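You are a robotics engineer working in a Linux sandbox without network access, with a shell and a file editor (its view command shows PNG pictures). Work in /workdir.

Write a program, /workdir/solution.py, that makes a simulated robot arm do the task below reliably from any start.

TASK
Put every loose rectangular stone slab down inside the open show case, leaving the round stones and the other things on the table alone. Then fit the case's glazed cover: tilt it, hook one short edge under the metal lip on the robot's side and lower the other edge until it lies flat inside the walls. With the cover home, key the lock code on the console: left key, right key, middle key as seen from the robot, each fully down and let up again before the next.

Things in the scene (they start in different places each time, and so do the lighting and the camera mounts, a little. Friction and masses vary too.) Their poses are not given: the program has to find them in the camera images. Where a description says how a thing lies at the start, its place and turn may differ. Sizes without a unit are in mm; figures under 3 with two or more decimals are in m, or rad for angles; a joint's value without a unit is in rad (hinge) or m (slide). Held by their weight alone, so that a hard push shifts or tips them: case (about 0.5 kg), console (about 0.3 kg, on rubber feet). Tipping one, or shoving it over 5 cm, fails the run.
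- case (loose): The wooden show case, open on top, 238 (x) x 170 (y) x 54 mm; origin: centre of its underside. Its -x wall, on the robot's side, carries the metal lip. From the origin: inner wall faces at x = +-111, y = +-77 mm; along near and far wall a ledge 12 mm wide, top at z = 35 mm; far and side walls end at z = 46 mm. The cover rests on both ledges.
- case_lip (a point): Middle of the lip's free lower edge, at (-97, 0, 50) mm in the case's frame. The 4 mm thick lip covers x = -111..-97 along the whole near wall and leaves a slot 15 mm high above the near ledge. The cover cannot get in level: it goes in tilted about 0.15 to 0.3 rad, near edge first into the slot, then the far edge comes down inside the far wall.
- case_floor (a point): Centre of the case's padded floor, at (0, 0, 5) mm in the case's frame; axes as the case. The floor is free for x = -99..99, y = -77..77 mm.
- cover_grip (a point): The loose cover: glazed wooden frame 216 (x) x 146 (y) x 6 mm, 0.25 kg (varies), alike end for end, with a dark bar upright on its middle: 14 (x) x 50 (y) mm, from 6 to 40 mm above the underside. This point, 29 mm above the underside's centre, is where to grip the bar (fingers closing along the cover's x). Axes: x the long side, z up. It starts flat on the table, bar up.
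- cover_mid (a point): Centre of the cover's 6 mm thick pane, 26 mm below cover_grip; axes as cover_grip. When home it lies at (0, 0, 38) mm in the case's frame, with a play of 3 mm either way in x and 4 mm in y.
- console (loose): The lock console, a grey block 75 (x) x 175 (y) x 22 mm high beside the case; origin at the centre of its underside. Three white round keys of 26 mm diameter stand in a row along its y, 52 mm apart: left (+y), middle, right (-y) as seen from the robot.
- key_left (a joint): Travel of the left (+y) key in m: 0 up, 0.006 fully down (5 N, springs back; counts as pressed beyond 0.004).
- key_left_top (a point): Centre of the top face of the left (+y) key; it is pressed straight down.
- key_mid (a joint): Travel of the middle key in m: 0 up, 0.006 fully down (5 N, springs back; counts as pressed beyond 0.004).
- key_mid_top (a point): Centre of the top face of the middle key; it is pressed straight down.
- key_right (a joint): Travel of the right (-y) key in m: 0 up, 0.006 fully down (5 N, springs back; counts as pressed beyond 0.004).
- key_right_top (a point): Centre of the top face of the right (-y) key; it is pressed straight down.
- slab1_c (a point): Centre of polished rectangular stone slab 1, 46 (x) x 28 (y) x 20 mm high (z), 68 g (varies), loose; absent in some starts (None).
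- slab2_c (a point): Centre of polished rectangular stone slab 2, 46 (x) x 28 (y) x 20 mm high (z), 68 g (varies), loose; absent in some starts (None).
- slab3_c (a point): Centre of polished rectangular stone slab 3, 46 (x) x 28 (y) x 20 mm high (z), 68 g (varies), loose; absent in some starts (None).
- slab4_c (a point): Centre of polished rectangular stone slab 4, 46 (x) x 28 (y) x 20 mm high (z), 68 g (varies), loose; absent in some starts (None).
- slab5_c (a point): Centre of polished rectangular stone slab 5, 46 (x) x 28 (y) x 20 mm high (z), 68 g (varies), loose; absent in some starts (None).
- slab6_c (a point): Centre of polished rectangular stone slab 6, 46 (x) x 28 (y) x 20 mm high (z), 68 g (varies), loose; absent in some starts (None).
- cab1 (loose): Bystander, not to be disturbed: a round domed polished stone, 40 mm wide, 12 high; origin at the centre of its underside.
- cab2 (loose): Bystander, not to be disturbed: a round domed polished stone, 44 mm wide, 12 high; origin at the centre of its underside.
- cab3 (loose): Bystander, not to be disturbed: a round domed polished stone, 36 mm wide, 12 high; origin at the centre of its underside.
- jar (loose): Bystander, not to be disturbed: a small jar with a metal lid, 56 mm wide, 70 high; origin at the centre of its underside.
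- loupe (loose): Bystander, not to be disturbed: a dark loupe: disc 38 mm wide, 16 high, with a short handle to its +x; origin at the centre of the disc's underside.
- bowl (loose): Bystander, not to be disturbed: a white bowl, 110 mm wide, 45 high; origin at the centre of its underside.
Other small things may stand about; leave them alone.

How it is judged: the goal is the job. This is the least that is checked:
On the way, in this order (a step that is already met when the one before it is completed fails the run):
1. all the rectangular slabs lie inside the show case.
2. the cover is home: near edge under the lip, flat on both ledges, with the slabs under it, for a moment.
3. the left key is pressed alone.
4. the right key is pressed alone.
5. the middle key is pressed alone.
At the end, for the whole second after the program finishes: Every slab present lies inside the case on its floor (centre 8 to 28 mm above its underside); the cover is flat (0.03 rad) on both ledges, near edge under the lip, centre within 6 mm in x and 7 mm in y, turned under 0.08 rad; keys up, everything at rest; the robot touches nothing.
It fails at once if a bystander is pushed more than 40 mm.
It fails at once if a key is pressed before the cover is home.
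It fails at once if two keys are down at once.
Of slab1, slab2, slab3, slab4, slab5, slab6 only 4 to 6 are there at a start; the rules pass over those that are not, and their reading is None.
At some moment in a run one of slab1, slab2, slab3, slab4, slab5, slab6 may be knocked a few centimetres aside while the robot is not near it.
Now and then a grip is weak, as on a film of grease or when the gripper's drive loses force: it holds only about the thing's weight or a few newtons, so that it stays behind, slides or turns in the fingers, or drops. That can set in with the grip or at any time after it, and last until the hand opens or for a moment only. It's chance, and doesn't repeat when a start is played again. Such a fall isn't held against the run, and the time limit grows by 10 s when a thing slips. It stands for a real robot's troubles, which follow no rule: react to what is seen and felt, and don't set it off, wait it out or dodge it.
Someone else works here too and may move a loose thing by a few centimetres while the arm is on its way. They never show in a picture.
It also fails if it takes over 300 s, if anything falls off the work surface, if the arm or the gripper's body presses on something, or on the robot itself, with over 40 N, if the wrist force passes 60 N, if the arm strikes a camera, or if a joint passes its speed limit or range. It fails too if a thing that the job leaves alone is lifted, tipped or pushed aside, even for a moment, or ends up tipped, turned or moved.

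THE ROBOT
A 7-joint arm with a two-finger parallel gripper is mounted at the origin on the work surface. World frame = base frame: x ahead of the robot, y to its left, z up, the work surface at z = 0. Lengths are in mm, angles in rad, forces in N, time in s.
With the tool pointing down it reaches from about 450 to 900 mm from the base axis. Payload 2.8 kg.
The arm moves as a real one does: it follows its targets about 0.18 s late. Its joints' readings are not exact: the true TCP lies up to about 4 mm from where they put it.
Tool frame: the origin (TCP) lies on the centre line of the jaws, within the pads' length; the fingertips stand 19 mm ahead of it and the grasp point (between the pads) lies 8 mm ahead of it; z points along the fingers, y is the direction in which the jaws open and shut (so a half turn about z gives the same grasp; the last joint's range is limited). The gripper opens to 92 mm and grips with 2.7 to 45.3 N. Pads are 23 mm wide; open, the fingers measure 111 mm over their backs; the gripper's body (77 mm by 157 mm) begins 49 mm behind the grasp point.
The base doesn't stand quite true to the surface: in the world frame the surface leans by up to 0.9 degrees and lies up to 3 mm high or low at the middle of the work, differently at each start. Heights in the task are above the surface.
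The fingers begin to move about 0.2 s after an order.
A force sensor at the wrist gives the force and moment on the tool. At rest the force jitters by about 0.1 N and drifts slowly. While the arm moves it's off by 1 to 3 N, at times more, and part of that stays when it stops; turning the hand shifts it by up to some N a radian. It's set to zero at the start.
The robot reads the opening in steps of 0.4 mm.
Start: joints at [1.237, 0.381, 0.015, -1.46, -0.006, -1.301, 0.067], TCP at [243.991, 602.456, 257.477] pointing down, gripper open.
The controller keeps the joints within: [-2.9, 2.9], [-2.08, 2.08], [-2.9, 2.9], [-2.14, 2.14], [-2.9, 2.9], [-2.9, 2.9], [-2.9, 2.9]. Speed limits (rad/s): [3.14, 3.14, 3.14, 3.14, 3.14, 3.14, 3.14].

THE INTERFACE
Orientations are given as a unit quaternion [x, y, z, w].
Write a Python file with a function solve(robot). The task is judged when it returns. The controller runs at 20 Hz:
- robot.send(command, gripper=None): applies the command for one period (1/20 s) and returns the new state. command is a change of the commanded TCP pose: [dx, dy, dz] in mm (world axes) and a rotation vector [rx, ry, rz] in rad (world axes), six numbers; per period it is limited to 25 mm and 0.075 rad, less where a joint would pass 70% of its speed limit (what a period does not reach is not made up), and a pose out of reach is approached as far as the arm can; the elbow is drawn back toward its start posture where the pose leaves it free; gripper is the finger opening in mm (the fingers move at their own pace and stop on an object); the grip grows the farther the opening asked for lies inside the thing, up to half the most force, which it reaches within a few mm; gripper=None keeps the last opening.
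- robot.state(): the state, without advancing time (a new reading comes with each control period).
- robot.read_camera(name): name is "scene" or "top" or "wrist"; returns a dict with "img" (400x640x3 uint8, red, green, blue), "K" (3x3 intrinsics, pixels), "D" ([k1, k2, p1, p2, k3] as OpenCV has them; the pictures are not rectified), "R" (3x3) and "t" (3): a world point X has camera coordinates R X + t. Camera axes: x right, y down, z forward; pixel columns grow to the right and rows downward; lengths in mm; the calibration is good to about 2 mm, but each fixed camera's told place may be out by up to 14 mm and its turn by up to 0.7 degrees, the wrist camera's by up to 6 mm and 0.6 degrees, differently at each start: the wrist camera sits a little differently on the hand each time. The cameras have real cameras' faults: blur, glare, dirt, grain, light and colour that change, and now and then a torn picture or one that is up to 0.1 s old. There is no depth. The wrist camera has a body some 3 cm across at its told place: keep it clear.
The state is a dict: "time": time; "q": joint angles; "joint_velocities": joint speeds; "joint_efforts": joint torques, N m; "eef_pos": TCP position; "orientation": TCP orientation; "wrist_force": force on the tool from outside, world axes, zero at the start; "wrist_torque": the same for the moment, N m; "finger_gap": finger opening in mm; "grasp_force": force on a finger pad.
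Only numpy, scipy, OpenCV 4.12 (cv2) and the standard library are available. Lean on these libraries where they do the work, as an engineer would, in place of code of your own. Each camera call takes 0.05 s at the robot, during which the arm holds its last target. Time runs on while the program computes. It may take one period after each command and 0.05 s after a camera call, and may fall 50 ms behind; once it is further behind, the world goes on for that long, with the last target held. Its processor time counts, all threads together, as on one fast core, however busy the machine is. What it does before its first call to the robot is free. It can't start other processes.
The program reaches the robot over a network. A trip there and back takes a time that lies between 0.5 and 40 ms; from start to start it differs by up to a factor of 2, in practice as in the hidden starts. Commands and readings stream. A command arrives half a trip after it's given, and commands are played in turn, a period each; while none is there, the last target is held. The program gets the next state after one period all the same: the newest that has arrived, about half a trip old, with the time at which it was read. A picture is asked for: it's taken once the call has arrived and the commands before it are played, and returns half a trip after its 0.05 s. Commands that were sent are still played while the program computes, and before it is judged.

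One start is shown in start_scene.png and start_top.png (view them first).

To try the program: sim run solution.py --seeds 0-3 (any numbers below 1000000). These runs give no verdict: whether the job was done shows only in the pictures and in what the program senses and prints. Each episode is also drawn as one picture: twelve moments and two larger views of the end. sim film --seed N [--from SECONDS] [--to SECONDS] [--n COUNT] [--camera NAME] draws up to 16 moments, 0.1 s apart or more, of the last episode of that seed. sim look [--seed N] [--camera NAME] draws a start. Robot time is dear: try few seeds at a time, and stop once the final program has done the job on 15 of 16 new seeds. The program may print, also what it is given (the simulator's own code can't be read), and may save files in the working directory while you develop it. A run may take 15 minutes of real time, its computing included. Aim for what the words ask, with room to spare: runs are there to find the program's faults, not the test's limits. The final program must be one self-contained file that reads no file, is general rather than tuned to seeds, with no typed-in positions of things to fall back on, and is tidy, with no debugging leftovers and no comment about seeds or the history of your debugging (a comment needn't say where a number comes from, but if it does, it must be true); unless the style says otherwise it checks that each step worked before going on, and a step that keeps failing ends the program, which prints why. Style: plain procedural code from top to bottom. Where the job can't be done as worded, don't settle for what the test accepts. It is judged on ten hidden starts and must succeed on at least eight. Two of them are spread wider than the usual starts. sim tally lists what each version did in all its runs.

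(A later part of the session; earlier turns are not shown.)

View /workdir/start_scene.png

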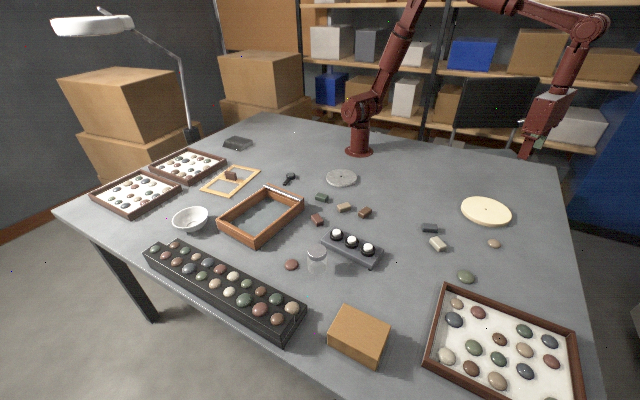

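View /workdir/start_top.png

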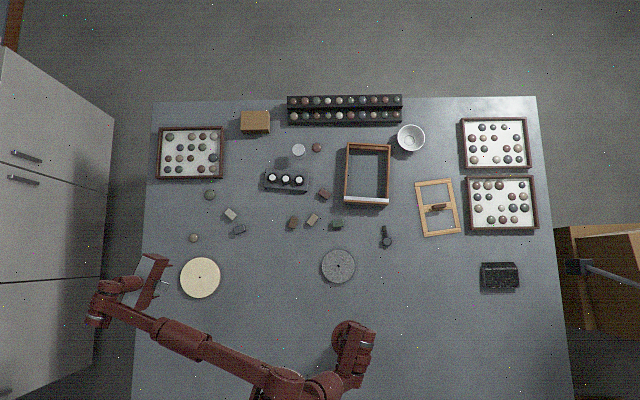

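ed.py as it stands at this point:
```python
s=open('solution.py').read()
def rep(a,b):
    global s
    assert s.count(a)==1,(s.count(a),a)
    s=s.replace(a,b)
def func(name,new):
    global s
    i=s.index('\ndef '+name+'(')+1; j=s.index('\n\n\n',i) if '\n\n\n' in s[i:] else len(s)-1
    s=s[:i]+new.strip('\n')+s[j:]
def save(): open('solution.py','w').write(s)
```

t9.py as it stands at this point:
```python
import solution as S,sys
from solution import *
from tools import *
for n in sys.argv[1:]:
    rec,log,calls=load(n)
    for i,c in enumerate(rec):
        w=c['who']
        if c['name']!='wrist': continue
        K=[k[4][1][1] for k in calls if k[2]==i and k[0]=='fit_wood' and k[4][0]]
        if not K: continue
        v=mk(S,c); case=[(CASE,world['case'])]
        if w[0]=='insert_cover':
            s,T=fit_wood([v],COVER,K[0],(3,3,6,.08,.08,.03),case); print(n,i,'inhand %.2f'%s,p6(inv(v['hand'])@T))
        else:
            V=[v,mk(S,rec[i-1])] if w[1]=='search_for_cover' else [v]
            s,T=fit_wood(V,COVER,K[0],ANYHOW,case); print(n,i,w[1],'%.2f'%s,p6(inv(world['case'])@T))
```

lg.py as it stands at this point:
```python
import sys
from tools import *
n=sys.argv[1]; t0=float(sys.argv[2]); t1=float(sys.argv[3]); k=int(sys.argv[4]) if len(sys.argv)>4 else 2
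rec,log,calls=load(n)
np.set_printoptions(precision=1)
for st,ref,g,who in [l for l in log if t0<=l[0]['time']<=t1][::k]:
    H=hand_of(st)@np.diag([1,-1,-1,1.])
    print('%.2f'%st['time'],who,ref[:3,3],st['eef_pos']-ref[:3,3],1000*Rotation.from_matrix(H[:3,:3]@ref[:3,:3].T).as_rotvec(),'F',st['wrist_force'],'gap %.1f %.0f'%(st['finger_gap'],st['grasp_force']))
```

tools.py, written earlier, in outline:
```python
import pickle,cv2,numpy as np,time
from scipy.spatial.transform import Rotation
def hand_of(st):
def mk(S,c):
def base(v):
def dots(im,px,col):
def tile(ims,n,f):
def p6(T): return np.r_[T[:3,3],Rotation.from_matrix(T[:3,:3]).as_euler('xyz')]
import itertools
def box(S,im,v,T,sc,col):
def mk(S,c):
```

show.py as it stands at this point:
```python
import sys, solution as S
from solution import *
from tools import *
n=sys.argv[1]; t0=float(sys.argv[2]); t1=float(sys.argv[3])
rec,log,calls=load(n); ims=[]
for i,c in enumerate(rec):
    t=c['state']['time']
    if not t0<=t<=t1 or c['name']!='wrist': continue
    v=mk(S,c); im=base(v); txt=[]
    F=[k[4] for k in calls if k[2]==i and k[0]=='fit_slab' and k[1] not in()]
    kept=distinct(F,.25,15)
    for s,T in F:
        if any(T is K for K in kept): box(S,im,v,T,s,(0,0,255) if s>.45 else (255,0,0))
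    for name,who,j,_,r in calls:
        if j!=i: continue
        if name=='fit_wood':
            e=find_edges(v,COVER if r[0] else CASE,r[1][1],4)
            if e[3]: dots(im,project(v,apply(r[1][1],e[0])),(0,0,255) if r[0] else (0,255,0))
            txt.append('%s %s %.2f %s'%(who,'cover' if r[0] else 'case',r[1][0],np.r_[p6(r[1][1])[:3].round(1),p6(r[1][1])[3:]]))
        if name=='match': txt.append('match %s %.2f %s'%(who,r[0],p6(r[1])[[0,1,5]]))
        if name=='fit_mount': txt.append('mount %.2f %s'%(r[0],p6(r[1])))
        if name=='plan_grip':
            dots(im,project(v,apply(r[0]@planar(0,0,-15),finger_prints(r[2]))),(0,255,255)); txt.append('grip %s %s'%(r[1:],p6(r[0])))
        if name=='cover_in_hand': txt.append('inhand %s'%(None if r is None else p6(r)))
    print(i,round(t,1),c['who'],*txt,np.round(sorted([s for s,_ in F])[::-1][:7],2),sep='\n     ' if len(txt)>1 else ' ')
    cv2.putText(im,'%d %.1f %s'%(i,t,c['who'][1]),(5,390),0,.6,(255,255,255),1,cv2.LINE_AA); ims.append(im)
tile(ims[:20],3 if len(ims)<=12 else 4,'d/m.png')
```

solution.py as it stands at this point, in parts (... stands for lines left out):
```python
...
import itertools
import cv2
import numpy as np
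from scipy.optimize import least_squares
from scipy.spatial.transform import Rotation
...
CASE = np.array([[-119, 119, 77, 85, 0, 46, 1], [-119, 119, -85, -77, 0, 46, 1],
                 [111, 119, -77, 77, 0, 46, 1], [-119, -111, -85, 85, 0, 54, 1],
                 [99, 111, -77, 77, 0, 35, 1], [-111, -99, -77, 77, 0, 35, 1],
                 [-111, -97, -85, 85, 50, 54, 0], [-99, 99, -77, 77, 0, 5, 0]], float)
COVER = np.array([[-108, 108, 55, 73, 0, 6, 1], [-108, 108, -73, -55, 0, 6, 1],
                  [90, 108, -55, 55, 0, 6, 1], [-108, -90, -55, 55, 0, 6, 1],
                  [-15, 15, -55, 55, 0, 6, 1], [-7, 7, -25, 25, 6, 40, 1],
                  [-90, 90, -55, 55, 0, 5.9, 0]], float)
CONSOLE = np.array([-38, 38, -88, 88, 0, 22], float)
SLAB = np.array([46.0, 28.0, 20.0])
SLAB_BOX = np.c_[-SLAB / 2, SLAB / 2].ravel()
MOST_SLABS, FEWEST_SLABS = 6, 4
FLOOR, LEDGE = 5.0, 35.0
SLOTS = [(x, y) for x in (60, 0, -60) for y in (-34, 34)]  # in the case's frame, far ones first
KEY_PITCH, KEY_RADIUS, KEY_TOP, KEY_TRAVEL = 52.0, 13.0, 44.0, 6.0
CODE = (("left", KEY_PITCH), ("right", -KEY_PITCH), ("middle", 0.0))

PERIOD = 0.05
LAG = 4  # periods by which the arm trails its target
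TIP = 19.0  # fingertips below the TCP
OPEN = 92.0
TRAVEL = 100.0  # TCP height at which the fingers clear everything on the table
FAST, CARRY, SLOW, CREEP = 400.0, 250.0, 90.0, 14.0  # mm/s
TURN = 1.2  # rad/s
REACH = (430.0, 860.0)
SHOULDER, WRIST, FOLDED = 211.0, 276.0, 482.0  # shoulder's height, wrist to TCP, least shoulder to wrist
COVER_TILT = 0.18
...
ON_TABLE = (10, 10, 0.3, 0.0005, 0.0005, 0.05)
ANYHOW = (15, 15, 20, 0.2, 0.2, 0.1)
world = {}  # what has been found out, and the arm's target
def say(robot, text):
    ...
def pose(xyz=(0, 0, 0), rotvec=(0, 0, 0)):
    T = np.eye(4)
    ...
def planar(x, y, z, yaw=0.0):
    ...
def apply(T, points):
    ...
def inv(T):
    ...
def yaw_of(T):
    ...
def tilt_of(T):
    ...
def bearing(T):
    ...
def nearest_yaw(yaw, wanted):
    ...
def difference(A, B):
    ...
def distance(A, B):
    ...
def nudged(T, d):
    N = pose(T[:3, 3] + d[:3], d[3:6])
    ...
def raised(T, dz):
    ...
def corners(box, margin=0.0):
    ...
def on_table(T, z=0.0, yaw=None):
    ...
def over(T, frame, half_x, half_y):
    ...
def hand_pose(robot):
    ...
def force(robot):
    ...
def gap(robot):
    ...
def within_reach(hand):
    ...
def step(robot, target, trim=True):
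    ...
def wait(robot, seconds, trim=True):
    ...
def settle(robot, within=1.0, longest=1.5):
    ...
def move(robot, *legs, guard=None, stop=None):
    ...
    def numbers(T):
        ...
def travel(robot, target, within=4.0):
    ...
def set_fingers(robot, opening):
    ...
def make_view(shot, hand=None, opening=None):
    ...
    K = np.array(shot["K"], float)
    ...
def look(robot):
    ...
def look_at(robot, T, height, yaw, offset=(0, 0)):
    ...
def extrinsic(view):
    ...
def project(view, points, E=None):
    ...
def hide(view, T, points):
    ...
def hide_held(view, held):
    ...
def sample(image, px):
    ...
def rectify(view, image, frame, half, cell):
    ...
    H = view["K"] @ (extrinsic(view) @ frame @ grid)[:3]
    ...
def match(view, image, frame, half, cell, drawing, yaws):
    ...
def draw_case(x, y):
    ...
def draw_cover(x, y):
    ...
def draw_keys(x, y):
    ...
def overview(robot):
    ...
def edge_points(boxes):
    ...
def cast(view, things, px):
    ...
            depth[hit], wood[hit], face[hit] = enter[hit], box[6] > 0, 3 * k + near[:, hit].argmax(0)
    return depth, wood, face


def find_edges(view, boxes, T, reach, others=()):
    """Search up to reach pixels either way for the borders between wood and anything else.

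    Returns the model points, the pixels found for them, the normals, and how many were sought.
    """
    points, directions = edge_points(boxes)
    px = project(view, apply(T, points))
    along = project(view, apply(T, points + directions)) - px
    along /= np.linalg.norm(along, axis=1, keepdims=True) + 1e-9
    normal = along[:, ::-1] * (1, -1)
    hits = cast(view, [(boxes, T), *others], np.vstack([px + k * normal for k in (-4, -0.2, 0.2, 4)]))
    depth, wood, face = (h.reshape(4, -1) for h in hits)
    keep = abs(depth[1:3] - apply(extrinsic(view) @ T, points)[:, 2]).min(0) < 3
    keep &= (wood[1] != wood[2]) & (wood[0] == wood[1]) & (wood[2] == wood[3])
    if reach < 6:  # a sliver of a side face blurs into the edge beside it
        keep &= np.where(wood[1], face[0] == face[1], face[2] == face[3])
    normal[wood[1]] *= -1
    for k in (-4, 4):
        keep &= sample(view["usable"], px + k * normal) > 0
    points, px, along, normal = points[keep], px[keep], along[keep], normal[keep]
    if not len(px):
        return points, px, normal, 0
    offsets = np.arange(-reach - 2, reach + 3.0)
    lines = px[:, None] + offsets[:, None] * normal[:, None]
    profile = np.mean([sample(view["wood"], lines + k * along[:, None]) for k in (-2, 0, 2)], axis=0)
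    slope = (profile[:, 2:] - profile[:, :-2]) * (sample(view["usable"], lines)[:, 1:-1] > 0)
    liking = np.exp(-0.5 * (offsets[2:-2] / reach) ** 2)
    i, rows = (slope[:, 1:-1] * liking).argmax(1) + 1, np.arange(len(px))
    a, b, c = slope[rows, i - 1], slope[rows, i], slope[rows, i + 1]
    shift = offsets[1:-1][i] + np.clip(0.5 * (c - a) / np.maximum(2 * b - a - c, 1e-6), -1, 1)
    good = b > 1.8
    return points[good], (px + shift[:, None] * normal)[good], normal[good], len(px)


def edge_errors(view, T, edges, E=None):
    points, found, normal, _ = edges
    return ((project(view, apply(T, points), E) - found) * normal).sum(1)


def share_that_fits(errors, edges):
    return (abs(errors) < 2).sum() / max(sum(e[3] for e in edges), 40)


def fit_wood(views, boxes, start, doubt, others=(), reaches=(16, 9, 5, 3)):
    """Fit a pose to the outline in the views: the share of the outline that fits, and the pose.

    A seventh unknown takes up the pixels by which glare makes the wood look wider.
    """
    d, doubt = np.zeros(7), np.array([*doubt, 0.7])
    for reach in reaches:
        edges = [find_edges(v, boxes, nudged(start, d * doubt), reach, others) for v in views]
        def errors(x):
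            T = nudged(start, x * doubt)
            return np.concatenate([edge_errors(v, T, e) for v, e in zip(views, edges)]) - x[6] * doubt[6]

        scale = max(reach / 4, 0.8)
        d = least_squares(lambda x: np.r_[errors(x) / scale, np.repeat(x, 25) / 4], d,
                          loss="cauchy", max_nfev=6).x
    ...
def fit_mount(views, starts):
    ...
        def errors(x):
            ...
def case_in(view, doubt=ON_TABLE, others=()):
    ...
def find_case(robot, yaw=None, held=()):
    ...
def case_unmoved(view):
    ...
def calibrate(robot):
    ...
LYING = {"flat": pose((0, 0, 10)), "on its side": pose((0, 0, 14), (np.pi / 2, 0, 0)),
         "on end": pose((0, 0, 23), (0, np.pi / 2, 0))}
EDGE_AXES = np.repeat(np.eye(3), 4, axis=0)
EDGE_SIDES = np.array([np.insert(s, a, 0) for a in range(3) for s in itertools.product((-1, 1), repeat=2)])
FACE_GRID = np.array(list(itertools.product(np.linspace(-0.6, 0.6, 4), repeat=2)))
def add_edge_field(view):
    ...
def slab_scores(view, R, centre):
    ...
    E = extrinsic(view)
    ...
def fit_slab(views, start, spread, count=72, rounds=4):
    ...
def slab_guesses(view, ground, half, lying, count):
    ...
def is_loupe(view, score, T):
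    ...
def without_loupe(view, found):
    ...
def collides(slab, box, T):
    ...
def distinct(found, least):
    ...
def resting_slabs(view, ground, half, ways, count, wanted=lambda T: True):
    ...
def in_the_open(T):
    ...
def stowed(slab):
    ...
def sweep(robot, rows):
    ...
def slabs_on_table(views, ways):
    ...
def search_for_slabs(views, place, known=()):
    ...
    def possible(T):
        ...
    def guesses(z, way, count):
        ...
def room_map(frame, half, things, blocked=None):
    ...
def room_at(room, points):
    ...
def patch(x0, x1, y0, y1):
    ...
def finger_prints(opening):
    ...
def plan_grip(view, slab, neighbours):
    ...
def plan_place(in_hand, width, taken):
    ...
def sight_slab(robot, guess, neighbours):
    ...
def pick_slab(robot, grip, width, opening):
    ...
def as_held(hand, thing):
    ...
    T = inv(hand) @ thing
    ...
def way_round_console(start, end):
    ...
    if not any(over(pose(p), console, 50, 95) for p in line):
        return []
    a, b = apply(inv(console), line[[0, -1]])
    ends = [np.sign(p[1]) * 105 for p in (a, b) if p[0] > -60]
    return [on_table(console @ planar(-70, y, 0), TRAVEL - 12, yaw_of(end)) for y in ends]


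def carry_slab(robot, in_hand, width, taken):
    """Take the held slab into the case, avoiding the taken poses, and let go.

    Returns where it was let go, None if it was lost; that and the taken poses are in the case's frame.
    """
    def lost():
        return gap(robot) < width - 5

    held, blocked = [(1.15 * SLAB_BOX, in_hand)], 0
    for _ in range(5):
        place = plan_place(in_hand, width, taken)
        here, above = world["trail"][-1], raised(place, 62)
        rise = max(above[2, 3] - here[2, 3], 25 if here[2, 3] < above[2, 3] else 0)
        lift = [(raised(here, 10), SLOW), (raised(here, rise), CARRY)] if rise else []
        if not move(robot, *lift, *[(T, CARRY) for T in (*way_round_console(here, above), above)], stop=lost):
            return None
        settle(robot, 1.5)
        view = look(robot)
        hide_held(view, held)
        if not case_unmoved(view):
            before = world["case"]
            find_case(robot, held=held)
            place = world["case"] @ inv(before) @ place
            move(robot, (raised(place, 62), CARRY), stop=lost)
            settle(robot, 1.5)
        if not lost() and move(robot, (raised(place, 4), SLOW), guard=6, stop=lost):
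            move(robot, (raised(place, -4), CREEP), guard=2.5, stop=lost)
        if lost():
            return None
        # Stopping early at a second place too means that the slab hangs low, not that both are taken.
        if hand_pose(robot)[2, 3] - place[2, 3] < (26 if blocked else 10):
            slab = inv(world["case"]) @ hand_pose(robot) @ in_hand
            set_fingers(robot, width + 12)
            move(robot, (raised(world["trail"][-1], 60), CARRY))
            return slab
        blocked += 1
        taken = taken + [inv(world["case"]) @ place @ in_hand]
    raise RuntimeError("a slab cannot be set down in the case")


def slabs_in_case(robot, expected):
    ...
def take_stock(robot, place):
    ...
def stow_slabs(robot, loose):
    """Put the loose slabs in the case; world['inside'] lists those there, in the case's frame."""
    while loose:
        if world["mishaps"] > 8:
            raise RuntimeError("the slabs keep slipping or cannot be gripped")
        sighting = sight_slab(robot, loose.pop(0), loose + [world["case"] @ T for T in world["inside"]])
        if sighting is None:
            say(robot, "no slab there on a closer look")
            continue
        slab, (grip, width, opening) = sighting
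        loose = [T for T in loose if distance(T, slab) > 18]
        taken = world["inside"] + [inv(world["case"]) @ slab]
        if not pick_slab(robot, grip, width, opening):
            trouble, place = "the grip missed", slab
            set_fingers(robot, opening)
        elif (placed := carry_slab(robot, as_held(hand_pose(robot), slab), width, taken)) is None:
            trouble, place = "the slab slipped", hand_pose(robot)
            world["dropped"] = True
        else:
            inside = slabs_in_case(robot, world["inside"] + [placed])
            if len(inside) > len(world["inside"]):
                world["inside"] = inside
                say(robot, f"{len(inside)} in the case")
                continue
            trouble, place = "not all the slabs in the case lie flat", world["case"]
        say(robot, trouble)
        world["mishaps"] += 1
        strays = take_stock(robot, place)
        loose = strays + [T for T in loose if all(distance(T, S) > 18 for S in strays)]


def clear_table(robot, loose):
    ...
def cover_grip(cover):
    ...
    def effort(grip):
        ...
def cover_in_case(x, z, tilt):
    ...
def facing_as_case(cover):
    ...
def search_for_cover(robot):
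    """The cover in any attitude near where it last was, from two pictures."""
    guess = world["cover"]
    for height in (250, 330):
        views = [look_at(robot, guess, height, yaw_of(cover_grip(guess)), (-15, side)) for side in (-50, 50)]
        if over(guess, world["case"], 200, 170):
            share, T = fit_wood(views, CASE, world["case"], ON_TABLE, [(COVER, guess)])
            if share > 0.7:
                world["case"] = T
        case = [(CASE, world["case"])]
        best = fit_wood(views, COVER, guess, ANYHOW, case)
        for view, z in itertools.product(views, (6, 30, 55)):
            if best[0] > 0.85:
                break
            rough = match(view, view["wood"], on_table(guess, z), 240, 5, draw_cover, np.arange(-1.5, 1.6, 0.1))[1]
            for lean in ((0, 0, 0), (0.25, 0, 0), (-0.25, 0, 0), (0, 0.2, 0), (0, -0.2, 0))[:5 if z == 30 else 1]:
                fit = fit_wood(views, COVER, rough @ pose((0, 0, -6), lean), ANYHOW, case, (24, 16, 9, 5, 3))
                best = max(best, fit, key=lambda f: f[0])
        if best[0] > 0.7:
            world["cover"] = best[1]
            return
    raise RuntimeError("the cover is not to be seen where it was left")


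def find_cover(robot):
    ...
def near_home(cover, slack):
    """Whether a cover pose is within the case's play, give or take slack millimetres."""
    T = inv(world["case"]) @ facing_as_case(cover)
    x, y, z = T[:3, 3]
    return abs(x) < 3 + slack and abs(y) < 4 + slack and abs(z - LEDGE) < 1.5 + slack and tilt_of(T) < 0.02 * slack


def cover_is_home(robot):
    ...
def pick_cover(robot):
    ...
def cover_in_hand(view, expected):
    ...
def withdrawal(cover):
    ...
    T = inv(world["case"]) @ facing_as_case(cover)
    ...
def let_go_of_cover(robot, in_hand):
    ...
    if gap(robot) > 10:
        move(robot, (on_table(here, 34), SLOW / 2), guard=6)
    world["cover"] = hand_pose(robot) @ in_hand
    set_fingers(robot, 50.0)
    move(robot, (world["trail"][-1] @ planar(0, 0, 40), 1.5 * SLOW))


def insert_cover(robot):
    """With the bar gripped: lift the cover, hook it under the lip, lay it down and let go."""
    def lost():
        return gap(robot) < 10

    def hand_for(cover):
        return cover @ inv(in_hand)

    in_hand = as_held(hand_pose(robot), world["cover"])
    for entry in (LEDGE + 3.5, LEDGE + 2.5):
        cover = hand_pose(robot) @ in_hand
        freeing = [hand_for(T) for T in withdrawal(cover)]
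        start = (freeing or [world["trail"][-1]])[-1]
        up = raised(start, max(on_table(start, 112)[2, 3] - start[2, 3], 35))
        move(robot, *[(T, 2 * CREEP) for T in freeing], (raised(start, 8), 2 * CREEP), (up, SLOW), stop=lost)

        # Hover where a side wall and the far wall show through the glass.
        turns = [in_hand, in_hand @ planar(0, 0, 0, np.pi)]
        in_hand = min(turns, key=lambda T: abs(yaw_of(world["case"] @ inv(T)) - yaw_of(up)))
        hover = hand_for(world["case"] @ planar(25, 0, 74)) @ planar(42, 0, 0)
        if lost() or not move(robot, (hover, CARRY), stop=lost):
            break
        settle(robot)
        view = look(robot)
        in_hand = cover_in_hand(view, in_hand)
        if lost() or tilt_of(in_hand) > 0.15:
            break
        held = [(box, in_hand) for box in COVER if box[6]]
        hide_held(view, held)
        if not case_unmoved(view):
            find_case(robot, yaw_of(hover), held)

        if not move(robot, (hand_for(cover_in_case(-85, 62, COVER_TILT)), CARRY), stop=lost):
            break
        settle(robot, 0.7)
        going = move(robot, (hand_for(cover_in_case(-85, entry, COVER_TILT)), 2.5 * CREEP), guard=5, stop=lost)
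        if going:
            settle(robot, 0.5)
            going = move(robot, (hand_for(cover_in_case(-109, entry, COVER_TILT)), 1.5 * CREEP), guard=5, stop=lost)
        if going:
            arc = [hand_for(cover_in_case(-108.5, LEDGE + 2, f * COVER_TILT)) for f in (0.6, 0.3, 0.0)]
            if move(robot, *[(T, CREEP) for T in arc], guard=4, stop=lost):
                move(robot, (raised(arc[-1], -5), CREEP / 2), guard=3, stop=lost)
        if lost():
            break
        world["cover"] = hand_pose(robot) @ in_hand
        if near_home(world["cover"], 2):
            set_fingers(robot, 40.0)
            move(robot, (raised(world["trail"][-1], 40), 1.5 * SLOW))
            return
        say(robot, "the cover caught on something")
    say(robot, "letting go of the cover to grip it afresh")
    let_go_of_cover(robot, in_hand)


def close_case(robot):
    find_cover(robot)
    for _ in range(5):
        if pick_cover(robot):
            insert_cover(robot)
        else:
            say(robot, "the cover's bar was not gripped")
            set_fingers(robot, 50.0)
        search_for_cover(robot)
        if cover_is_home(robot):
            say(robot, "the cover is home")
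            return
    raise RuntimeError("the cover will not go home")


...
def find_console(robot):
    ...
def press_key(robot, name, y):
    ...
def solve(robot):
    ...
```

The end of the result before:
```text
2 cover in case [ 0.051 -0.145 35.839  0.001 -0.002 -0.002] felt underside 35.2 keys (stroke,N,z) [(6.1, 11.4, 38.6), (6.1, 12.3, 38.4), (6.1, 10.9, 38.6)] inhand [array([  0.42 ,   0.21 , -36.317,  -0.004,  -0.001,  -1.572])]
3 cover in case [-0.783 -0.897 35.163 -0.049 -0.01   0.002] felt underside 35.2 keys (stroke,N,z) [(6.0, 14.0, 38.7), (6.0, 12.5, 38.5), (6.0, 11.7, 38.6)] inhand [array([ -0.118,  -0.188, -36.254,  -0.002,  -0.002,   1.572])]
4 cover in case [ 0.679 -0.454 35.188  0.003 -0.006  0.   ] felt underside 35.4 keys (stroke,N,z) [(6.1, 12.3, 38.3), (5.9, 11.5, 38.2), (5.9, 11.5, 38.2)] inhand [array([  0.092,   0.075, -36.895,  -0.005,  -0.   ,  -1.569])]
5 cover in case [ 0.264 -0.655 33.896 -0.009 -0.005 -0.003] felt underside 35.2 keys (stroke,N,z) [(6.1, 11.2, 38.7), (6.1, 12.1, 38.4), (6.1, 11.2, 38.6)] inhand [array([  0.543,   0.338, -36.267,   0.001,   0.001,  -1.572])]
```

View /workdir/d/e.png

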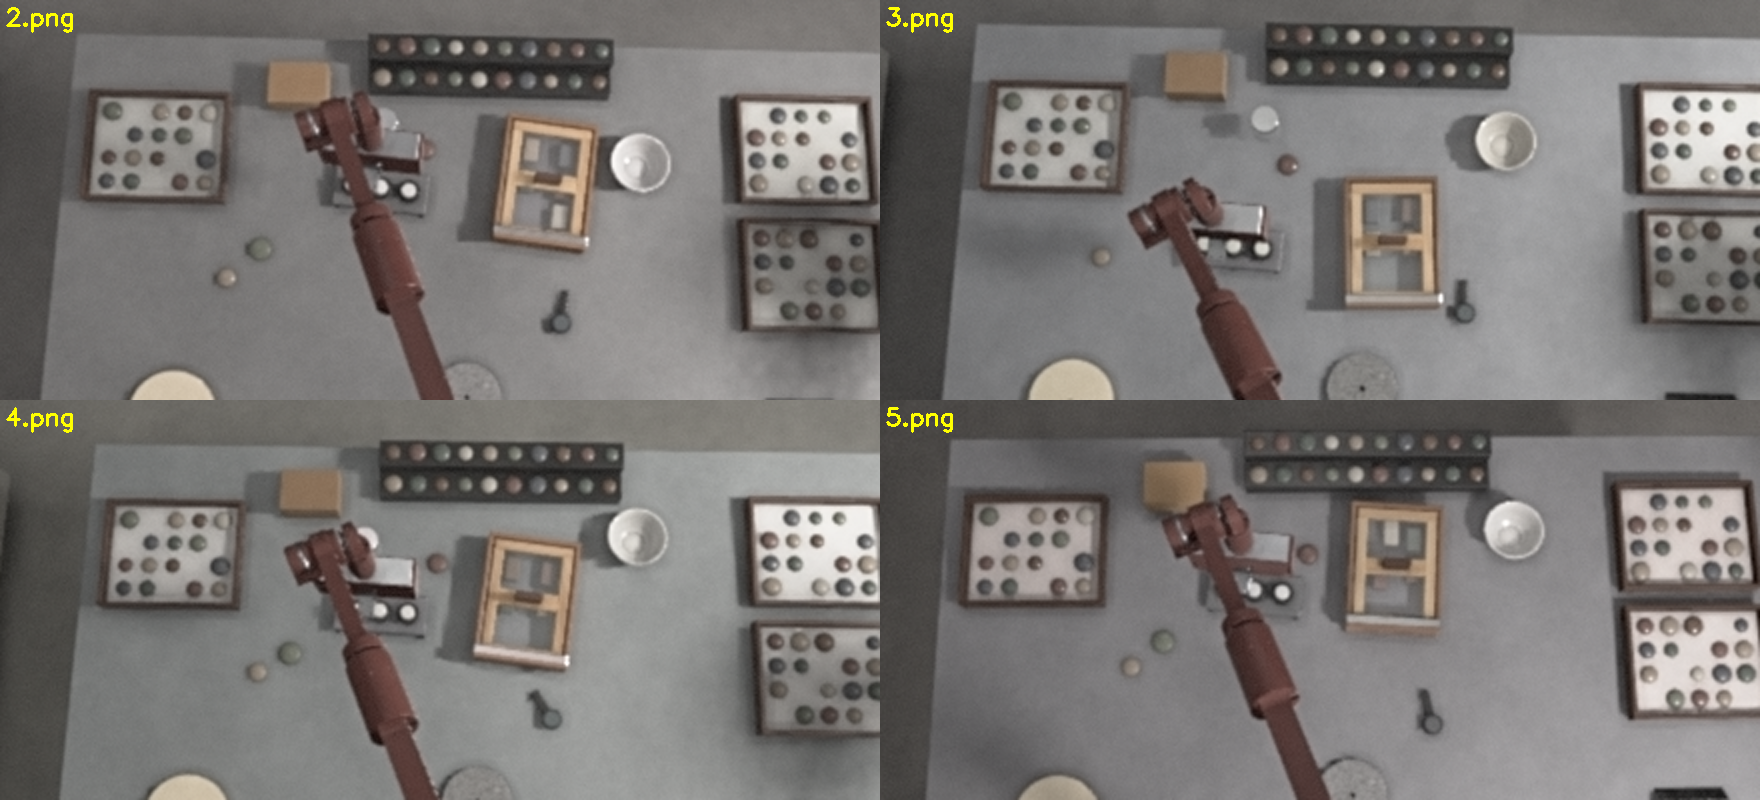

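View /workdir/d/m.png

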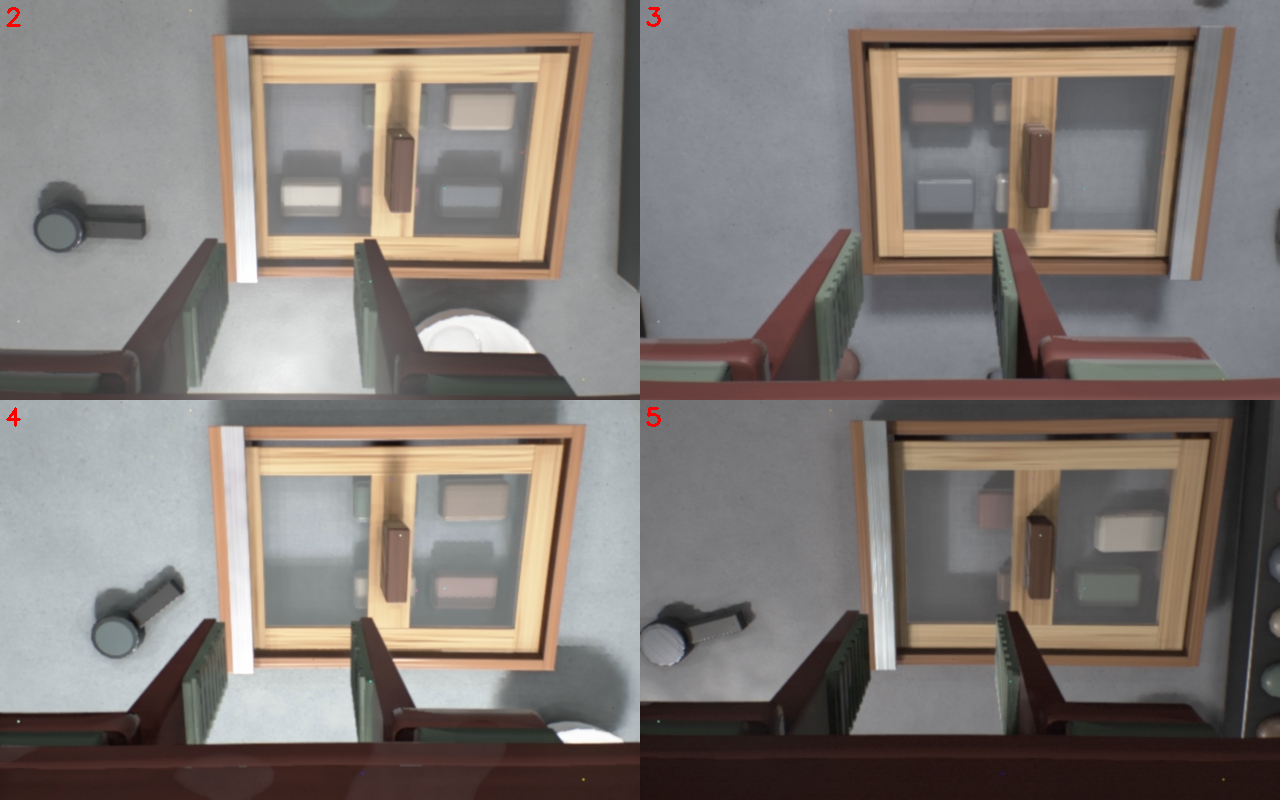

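```bash
cd /workdir; python3 - <<'E'
from ed import *
rep("52.0, 13.0, 44.0, 6.0","52.0, 13.0, 44.5, 6.0")
rep("and how many were sought.","and which points, of\n    those sought along x and along y, gave a pixel.")
rep("    points, px, along, normal = points[keep], px[keep], along[keep], normal[keep]\n    if not len(px):\n        return points, px, normal, 0\n",
    "    points, px, along, normal, axes = points[keep], px[keep], along[keep], normal[keep], directions[keep, :2]\n    if not len(px):\n        return points, px, normal, (axes, axes)\n")
rep("normal[good], len(px)","normal[good], (axes, axes[good])")
rep("""Returns the model points, the pixels found for them, the normals, and which points, of
    those sought along x and along y, gave a pixel.""","""Returns the model points, the pixels found for them, the normals, and the directions
    of the edges at all the points sought and at those found.""")
func('share_that_fits','''
def share_that_fits(errors, edges):
    """The share of the outline that fits; low too if only the edges running one way do."""
    sought, found = (np.vstack([e[3][k] for e in edges]) for k in (0, 1))
    sought, fitting = sought.sum(0), found[abs(errors) < 2].sum(0)
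    return min(fitting.sum() / max(sought.sum(), 40), 0.25 + ((fitting + 3) / (sought + 3)).min())
''')
rep("abs(z - LEDGE) < 1.5 + slack and tilt_of(T) < 0.02 * slack","abs(z - LEDGE) < 1.5 + slack and tilt_of(T) < 0.025 * slack")
save()
E
sed -i 's/if e\[3\]: dots/if len(e[0]): dots/' show.py
python3 show.py 3 93 115; python3 t9.py 3; python3 lg.py 3 97 101 2
cat > go.sh <<'E'
#!/bin/bash
# usage: go.sh seeds [faultfile]
T=dbg_$1.py
python3 - "$2" $T <<'P'
import sys
w=open('wrap.txt').read()
if sys.argv[1]: w=w.replace('#FAULT',open('fault.txt').read()+'\n_F='+sys.argv[1]+'\n_CAP=270')
open(sys.argv[2],'w').write(open('solution.py').read()+w)
P
sim run $T --seeds $1 > d/out_$1.txt 2>&1
awk '/^seed [0-9]+:/{s=$2; sub(":","",s)} /^ *REC/{system("mv " $2 " d/run" s ".pkl")}' d/out_$1.txt
rm $T; cat d/out_$1.txt
E
cat > fault.txt <<'E'
_st=dict(left=0,g=0,n={'slab':0,'cover':0},was=None,done=set())
def _fault(r,g):
    f=_sys._getframe(); names=[]
    while f: names.append(f.f_code.co_name); f=f.f_back
    kind='slab' if 'carry_slab' in names else 'cover' if 'insert_cover' in names else None
    if kind and kind!=_st['was']: _st['n'][kind]+=1
    _st['was']=kind
    if kind:
        x,y,z=apply(inv(world['case']),world['trail'][-1][:3,3]); d=max(abs(x)-119,abs(y)-85)
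        for i,(k,n,cond,ticks,extra) in enumerate(_F):
            if i not in _st['done'] and k==kind and n==_st['n'][kind] and cond(x,y,z,d):
                _st['done'].add(i); _st.update(left=ticks,g=r.state()['finger_gap']+extra); print('INJECT',k,n,round(r.state()['time'],1),np.round([x,y,z]))
    if _st['left']>0: _st['left']-=1; return _st['g']
    return g
E
```

View /workdir/d/m.png

```text
3 15 find_cover 1.00 [  57.106 -299.771    0.127   -0.001    0.009    2.546]
3 40 find_cover 1.00 [  56.418 -299.771   -0.109    0.001    0.01     2.546]
3 41 close_case 1.00 [  56.511 -299.294    0.07    -0.005    0.01     2.545]
3 42 inhand 1.00 [ -0.14   -0.378 -36.276  -0.005  -0.005   1.573]
3 44 search_for_cover 1.00 [-0.279 -0.83  34.732 -0.048 -0.011  0.001]
97.04 settle/wait/step [ 596.3 -310.3   71. ] [ 0.   0.7 -1.9] [0.6 1.5 1.1] F [-2.2 -2.3 -0. ] gap 50.1 0
97.14 settle/wait/step [ 596.3 -310.3   71. ] [-0.3  0.2 -1.9] [0.7 1.6 0.1] F [-2.3 -2.2  0.1] gap 50.1 0
97.24 settle/wait/step [ 596.3 -310.3   71. ] [-0.3 -0.2 -1.1] [ 0.3  0.6 -0.5] F [-2.8 -2.1 -0. ] gap 50.1 0
97.34 settle/wait/step [ 596.3 -310.3   71. ] [-0.2 -0.5 -0.4] [-0.1 -0.4 -0.8] F [-2.5 -2.7 -0.4] gap 50.1 0
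97.44 g/move/step [ 596.3 -310.3   70.5] [-0.1 -0.5  0.6] [-0.4 -1.  -0.9] F [-2.9 -2.1 -0. ] gap 50.1 0
97.54 g/move/step [ 596.3 -310.3   68.4] [-0.1 -0.5  2.8] [-0.4 -1.1 -0.8] F [-2.6 -1.8 -0. ] gap 50.1 0
97.64 g/move/step [ 596.4 -310.3   64.4] [-0.  -0.4  6. ] [-0.7 -1.9 -0.6] F [-2.4 -2.   0.1] gap 50.1 0
97.74 g/move/step [ 596.4 -310.3   60. ] [ 0.3 -0.5  9.3] [-1.6 -3.9 -0.5] F [-1.7 -1.9 -0.1] gap 50.1 0
97.84 g/move/step [ 596.5 -310.3   55.7] [ 0.4 -0.4 10. ] [-1.6 -3.9 -0.4] F [-2.3 -2.3 -0.5] gap 50.1 0
97.94 g/move/step [ 596.6 -310.3   51.3] [ 0.1 -0.3  9.5] [-0.9 -2.4 -0.2] F [-1.4 -1.5  0. ] gap 50.1 0
98.04 g/move/step [ 596.6 -310.3   46.9] [-0.1 -0.1  9. ] [-0.4 -1.  -0.2] F [-2.4 -2.3 -0.1] gap 50.1 0
98.14 g/move/step [ 596.7 -310.3   42.5] [-0.2 -0.1  8.5] [-0.  -0.1 -0.2] F [-2.4 -2.7 -0.7] gap 50.1 0
98.24 g/move/step [ 596.8 -310.3   38.6] [-0.2 -0.   7.9] [ 0.2  0.5 -0.1] F [-2.8 -2.8 -0.4] gap 50.1 0
98.34 g/move/step [ 596.8 -310.3   36.4] [-0.3  0.   5.8] [ 0.4  0.9 -0.1] F [-2.5 -2.2 -0.5] gap 50.1 0
98.44 g/move/step [ 596.8 -310.3   36. ] [-0.3  0.1  3.2] [ 0.5  1.  -0.1] F [-2.2 -2.2 -0. ] gap 50.1 0
98.54 g/move/step [ 596.8 -310.3   36. ] [-0.2  0.   1.6] [ 0.4  0.9 -0.1] F [-2.5 -2.5 -0.1] gap 50.1 0
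98.64 g/move/step [ 596.8 -310.3   36. ] [-0.1 -0.   1. ] [ 0.2  0.6 -0.1] F [-2.5 -2.1 -0.2] gap 50.1 0
98.74 settle/wait/step [ 596.8 -310.3   36. ] [-0.1 -0.   0.7] [ 0.2  0.5 -0.1] F [-2.3 -2.3 -0.2] gap 50.1 0
98.84 settle/wait/step [ 596.8 -310.3   36. ] [-0.1 -0.   0.5] [ 0.2  0.6 -0.1] F [-2.6 -2.4 -0.3] gap 50.1 0
98.94 settle/wait/step [ 596.8 -310.3   36. ] [-0.1  0.   0.2] [ 0.3  0.7 -0. ] F [-2.6 -2.5 -0.3] gap 50.1 0
99.04 settle/wait/step [ 596.8 -310.3   36. ] [-0.2  0.1 -0. ] [ 0.4  0.9 -0. ] F [-2.6 -2.3 -0. ] gap 50.1 0
99.14 set_fingers/wait/step [ 596.8 -310.3   36. ] [-0.2  0.1 -0.2] [0.4 1.1 0. ] F [-2.3 -2.1 -0.3] gap 50.1 0
99.24 set_fingers/wait/step [ 596.8 -310.3   36. ] [-0.2  0.1 -0.4] [ 0.5  1.3 -0. ] F [-2.2 -2.4 -0. ] gap 50.1 0
99.34 set_fingers/wait/step [ 596.8 -310.3   36. ] [-0.3  0.1 -0.6] [0.6 1.5 0. ] F [-2.3 -2.1  0. ] gap 34.1 0
99.44 set_fingers/wait/step [ 596.8 -310.3   36. ] [-0.2  0.  -0.8] [ 0.5  1.2 -0.9] F [-2.8 -1.7  1.2] gap 14.0 23
99.54 set_fingers/wait/step [ 596.8 -310.3   36. ] [-0.2  0.  -0.7] [ 0.4  1.  -0.8] F [-2.8 -1.8 -0.1] gap 14.0 23
99.64 g/move/step [ 596.8 -310.3   36.2] [-0.2  0.  -1. ] [ 0.3  0.6 -0.7] F [-2.8 -2.  -1.1] gap 14.0 23
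99.74 g/move/step [ 596.8 -310.3   37.6] [-0.2  0.  -2.3] [ 0.1  0.1 -0.5] F [-2.6 -2.2 -2.9] gap 14.0 23
99.84 g/move/step [ 596.8 -310.3   40. ] [-0.2  0.3 -3.9] [0.5 0.4 0.2] F [-2.2 -1.9 -2.7] gap 14.0 23
99.94 g/move/step [ 596.8 -310.3   43.3] [-0.6  0.5 -5.3] [0.7 1.1 0.4] F [-2.4 -2.5 -3.7] gap 14.0 23
100.04 g/move/step [ 596.8 -310.3   49. ] [-1.2  0.7 -8.5] [1.1 2.1 0.3] F [-2.9 -2.4 -3.5] gap 14.0 23
100.14 g/move/step [ 596.8 -310.3   57.3] [ -1.9   0.9 -12.5] [2.  4.2 0.2] F [-2.2 -2.1 -3.3] gap 14.0 23
100.24 g/move/step [ 596.8 -310.3   66.2] [ -1.8   0.8 -14.2] [2.3 4.9 0.2] F [-2.4 -2.5 -2.9] gap 14.0 23
100.34 g/move/step [ 596.8 -310.3   75. ] [ -0.6   0.2 -14.5] [0.8 1.8 0.1] F [-3.2 -2.9 -3.2] gap 14.0 23
100.44 g/move/step [ 596.8 -310.3   83.9] [  0.7  -0.4 -14.6] [-1.  -1.9  0.1] F [-2.2 -2.7 -4.1] gap 14.0 23
100.54 g/move/step [ 596.8 -310.3   92.8] [  1.5  -0.7 -14.5] [-2.1 -4.3  0.1] F [-2.  -3.3 -3.7] gap 14.0 23
100.64 g/move/step [ 596.8 -310.3  101.5] [  1.2  -0.6 -14.4] [-1.5 -3.2  0. ] F [-2.4 -3.  -4.3] gap 14.0 23
100.74 g/move/step [ 596.8 -310.3  108. ] [  0.8  -0.4 -12.2] [-0.9 -1.8  0.1] F [-3.6 -2.6 -3.4] gap 14.0 23
100.84 g/move/step [ 596.8 -310.3  110.4] [ 0.6 -0.3 -7.1] [-0.7 -1.4  0. ] F [-2.9 -1.2 -2.9] gap 14.0 23
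100.94 g/move/step [ 596.7 -309.8  110.5] [ 0.6 -0.8 -2.6] [-0.7 -1.4 -1. ] F [-2.2 -2.  -2.1] gap 14.0 23
Traceback (most recent call last):
  File "/workdir/show.py", line 11, in <module>
    kept=distinct(F,.25,15)
TypeError: distinct() takes 2 positional arguments but 3 were given
```

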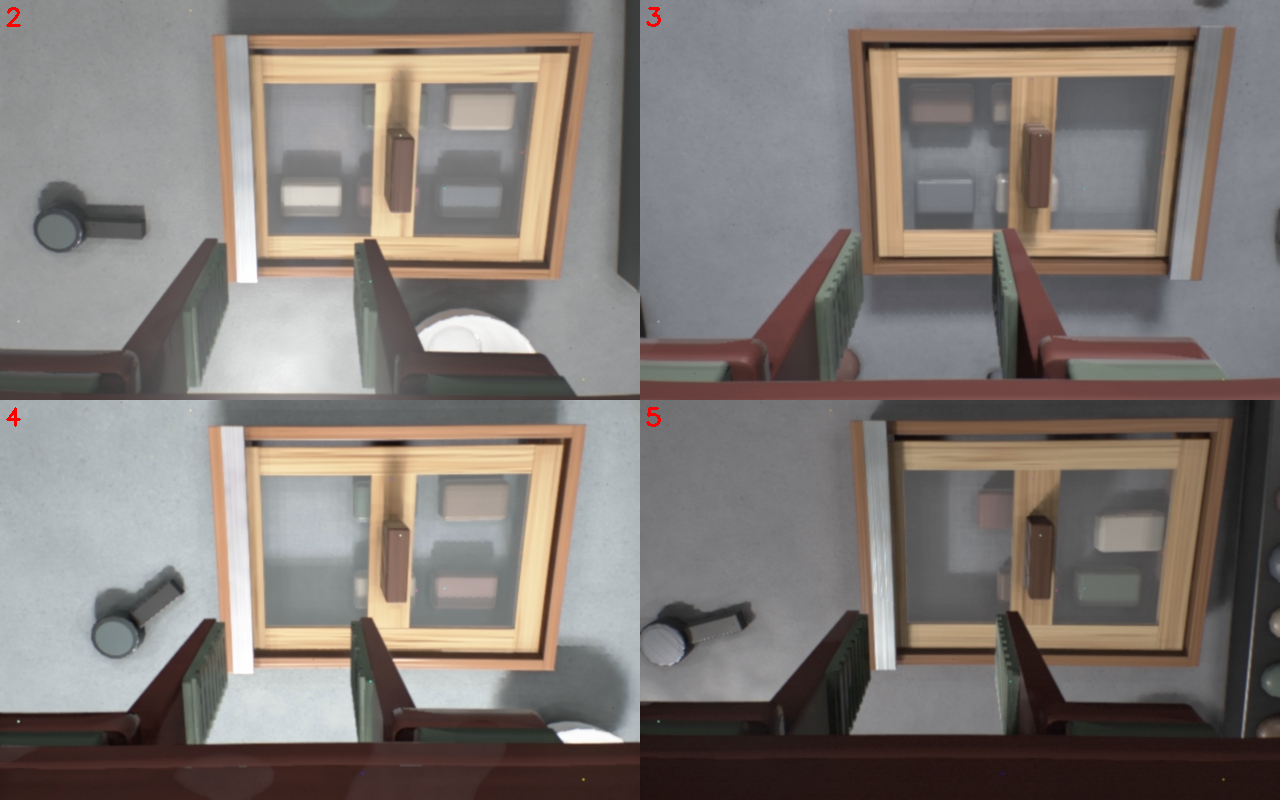

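```bash
cd /workdir; sed -i 's/distinct(F,.25,15)/distinct(F,.25)/' show.py
python3 - <<'E'
from ed import *
rep("""yaw_of(cover_grip(guess)), (-15, side)) for side in (-50, 50)]""","""yaw_of(cover_grip(guess)), offset) for offset in ((-45, -45), (10, 45))]""")
save()
E
cat > t10.py <<'E'
import solution as S
from solution import *
from tools import *
rec,log,calls=load(3); ims=[]
for i in (40,41):
    v=mk(S,rec[i]); C=rec[41]['world']['cover']
    im=np.clip(rectify(v,v['img'],C@planar(0,0,44),160,.5)[...,::-1],0,255).astype(np.uint8).copy()
    cv2.rectangle(im,(320-216,320-146),(320+216,320+146),(0,0,255),1); ims.append(im)
tile(ims,2,'d/m.png')
E
python3 t10.py
(./go.sh 6 "[('slab',1,lambda x,y,z,d:z>70,6,8),('slab',4,lambda x,y,z,d:d<25,6,8),('cover',1,lambda x,y,z,d:z>90,6,8)]" >/dev/null &
./go.sh 7 "[('slab',3,lambda x,y,z,d:x>-30 and d<0,6,8),('cover',1,lambda x,y,z,d:d<45,6,8)]" >/dev/null &
./go.sh 8 "[('slab',2,lambda x,y,z,d:d<45,6,8),('cover',1,lambda x,y,z,d:abs(y)<12 and d<0,6,8)]" >/dev/null &
./go.sh 9 "[('slab',1,lambda x,y,z,d:z>70,1,1),('slab',4,lambda x,y,z,d:d<-10,6,8),('cover',1,lambda x,y,z,d:z>90,1,0.5)]" >/dev/null &
wait); cat d/out_{6,7,8,9}.txt
```

View /workdir/d/m.png

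```text
seed 6: ran (198.71 s, 8.18 s of it while the program computed)
  peaks (forces smoothed over 0.04 s; joint_speed as a share of its limit): {'wrist_N': 11.5, 'joint_speed': 0.36}; upsets: ['slab1 knocked at 21.8 s']
  printed:
      26.6 s  wrist camera calibrated, 4.9 mm from its told place
      31.5 s  5 things look like slabs
    INJECT slab 1 36.1 [-228.   49.   76.]
      36.7 s  the slab slipped
      56.0 s  1 in the case
      66.8 s  2 in the case
    INJECT slab 4 73.3 [-71. 108.  90.]
      73.9 s  the slab slipped
      91.7 s  3 in the case
     104.7 s  4 in the case
     118.8 s  another sweep shows 1 more that may be slabs
     131.6 s  5 in the case
     145.8 s  another sweep shows 0 more that may be slabs
    INJECT cover 1 153.1 [-210. -228.   94.]
     153.7 s  letting go of the cover to grip it afresh
     181.0 s  the cover is home
     186.4 s  left key pressed
     191.4 s  right key pressed
     196.4 s  middle key pressed
     196.4 s  done
    REC d/r_22810698.pkl 74 pics, real 882
seed 6 drawn, picture: /workdir/pics/film_18_6.png
1 run
seed 7: ran (163.61 s, 5.03 s of it while the program computed)
  peaks (forces smoothed over 0.04 s; joint_speed as a share of its limit): {'wrist_N': 12.32, 'joint_speed': 0.55}; upsets: ['slab4 knocked at 36.1 s']
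  printed:
      25.9 s  wrist camera calibrated, 2.1 mm from its told place
      30.9 s  5 things look like slabs
      42.8 s  1 in the case
      53.8 s  2 in the case
    INJECT slab 3 59.8 [-26.  -7.  90.]
      61.2 s  the slab slipped
      80.3 s  4 in the case
      92.9 s  5 in the case
     107.0 s  another sweep shows 1 more that may be slabs
     109.4 s  no slab there on a closer look
    INJECT cover 1 119.2 [ -40. -129.  111.]
     119.8 s  letting go of the cover to grip it afresh
     146.6 s  the cover is home
     151.9 s  left key pressed
     156.8 s  right key pressed
     161.3 s  middle key pressed
     161.3 s  done
    REC d/r_22628096.pkl 58 pics, real 699
seed 7 drawn, picture: /workdir/pics/film_20_7.png
1 run
seed 8: ran (190.02 s, 6.4 s of it while the program computed)
  peaks (forces smoothed over 0.04 s; joint_speed as a share of its limit): {'wrist_N': 12.59, 'joint_speed': 0.5}; upsets: ['slab6 knocked at 17.2 s', 'case was moved 16 mm at 18.2 s']
  printed:
      26.2 s  wrist camera calibrated, 13.7 mm from its told place
      32.5 s  4 things look like slabs
      49.1 s  1 in the case
    INJECT slab 2 54.3 [-155.  -60.   90.]
      54.9 s  the slab slipped
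      71.6 s  2 in the case
      83.7 s  3 in the case
      98.6 s  another sweep shows 2 more that may be slabs
     117.1 s  4 in the case
     131.6 s  another sweep shows 1 more that may be slabs
     133.9 s  no slab there on a closer look
    INJECT cover 1 143.3 [-10.  -9. 110.]
     144.2 s  letting go of the cover to grip it afresh
     173.2 s  the cover is home
     178.3 s  left key pressed
     183.0 s  right key pressed
     187.6 s  middle key pressed
     187.6 s  done
    REC d/r_22753439.pkl 73 pics, real 825
seed 8 drawn, picture: /workdir/pics/film_21_8.png
1 run
seed 9: ran (148.17 s, 4.37 s of it while the program computed)
  peaks (forces smoothed over 0.04 s; joint_speed as a share of its limit): {'wrist_N': 20.23, 'joint_speed': 0.58}; upsets: ['slab1 was moved 22 mm at 31.4 s', 'slab5 knocked at 43.2 s']
  printed:
      26.1 s  wrist camera calibrated, 3.2 mm from its told place
      30.8 s  4 things look like slabs
    INJECT slab 1 35.6 [-187.   60.   71.]
      42.1 s  1 in the case
      53.1 s  2 in the case
      64.5 s  3 in the case
    INJECT slab 4 71.1 [-76.  67.  91.]
      71.9 s  the slab slipped
      92.3 s  another sweep shows 1 more that may be slabs
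      94.6 s  no slab there on a closer look
    INJECT cover 1 101.6 [-162. -262.   94.]
     110.0 s  the cover caught on something
     122.2 s  the cover caught on something
     122.2 s  letting go of the cover to grip it afresh
     140.7 s  the cover caught on something
     145.8 s  giving up: the case is not to be seen where it stood
    REC d/r_22606599.pkl 58 pics, real 678
seed 9 drawn, picture: /workdir/pics/film_19_9.png
1 run
```

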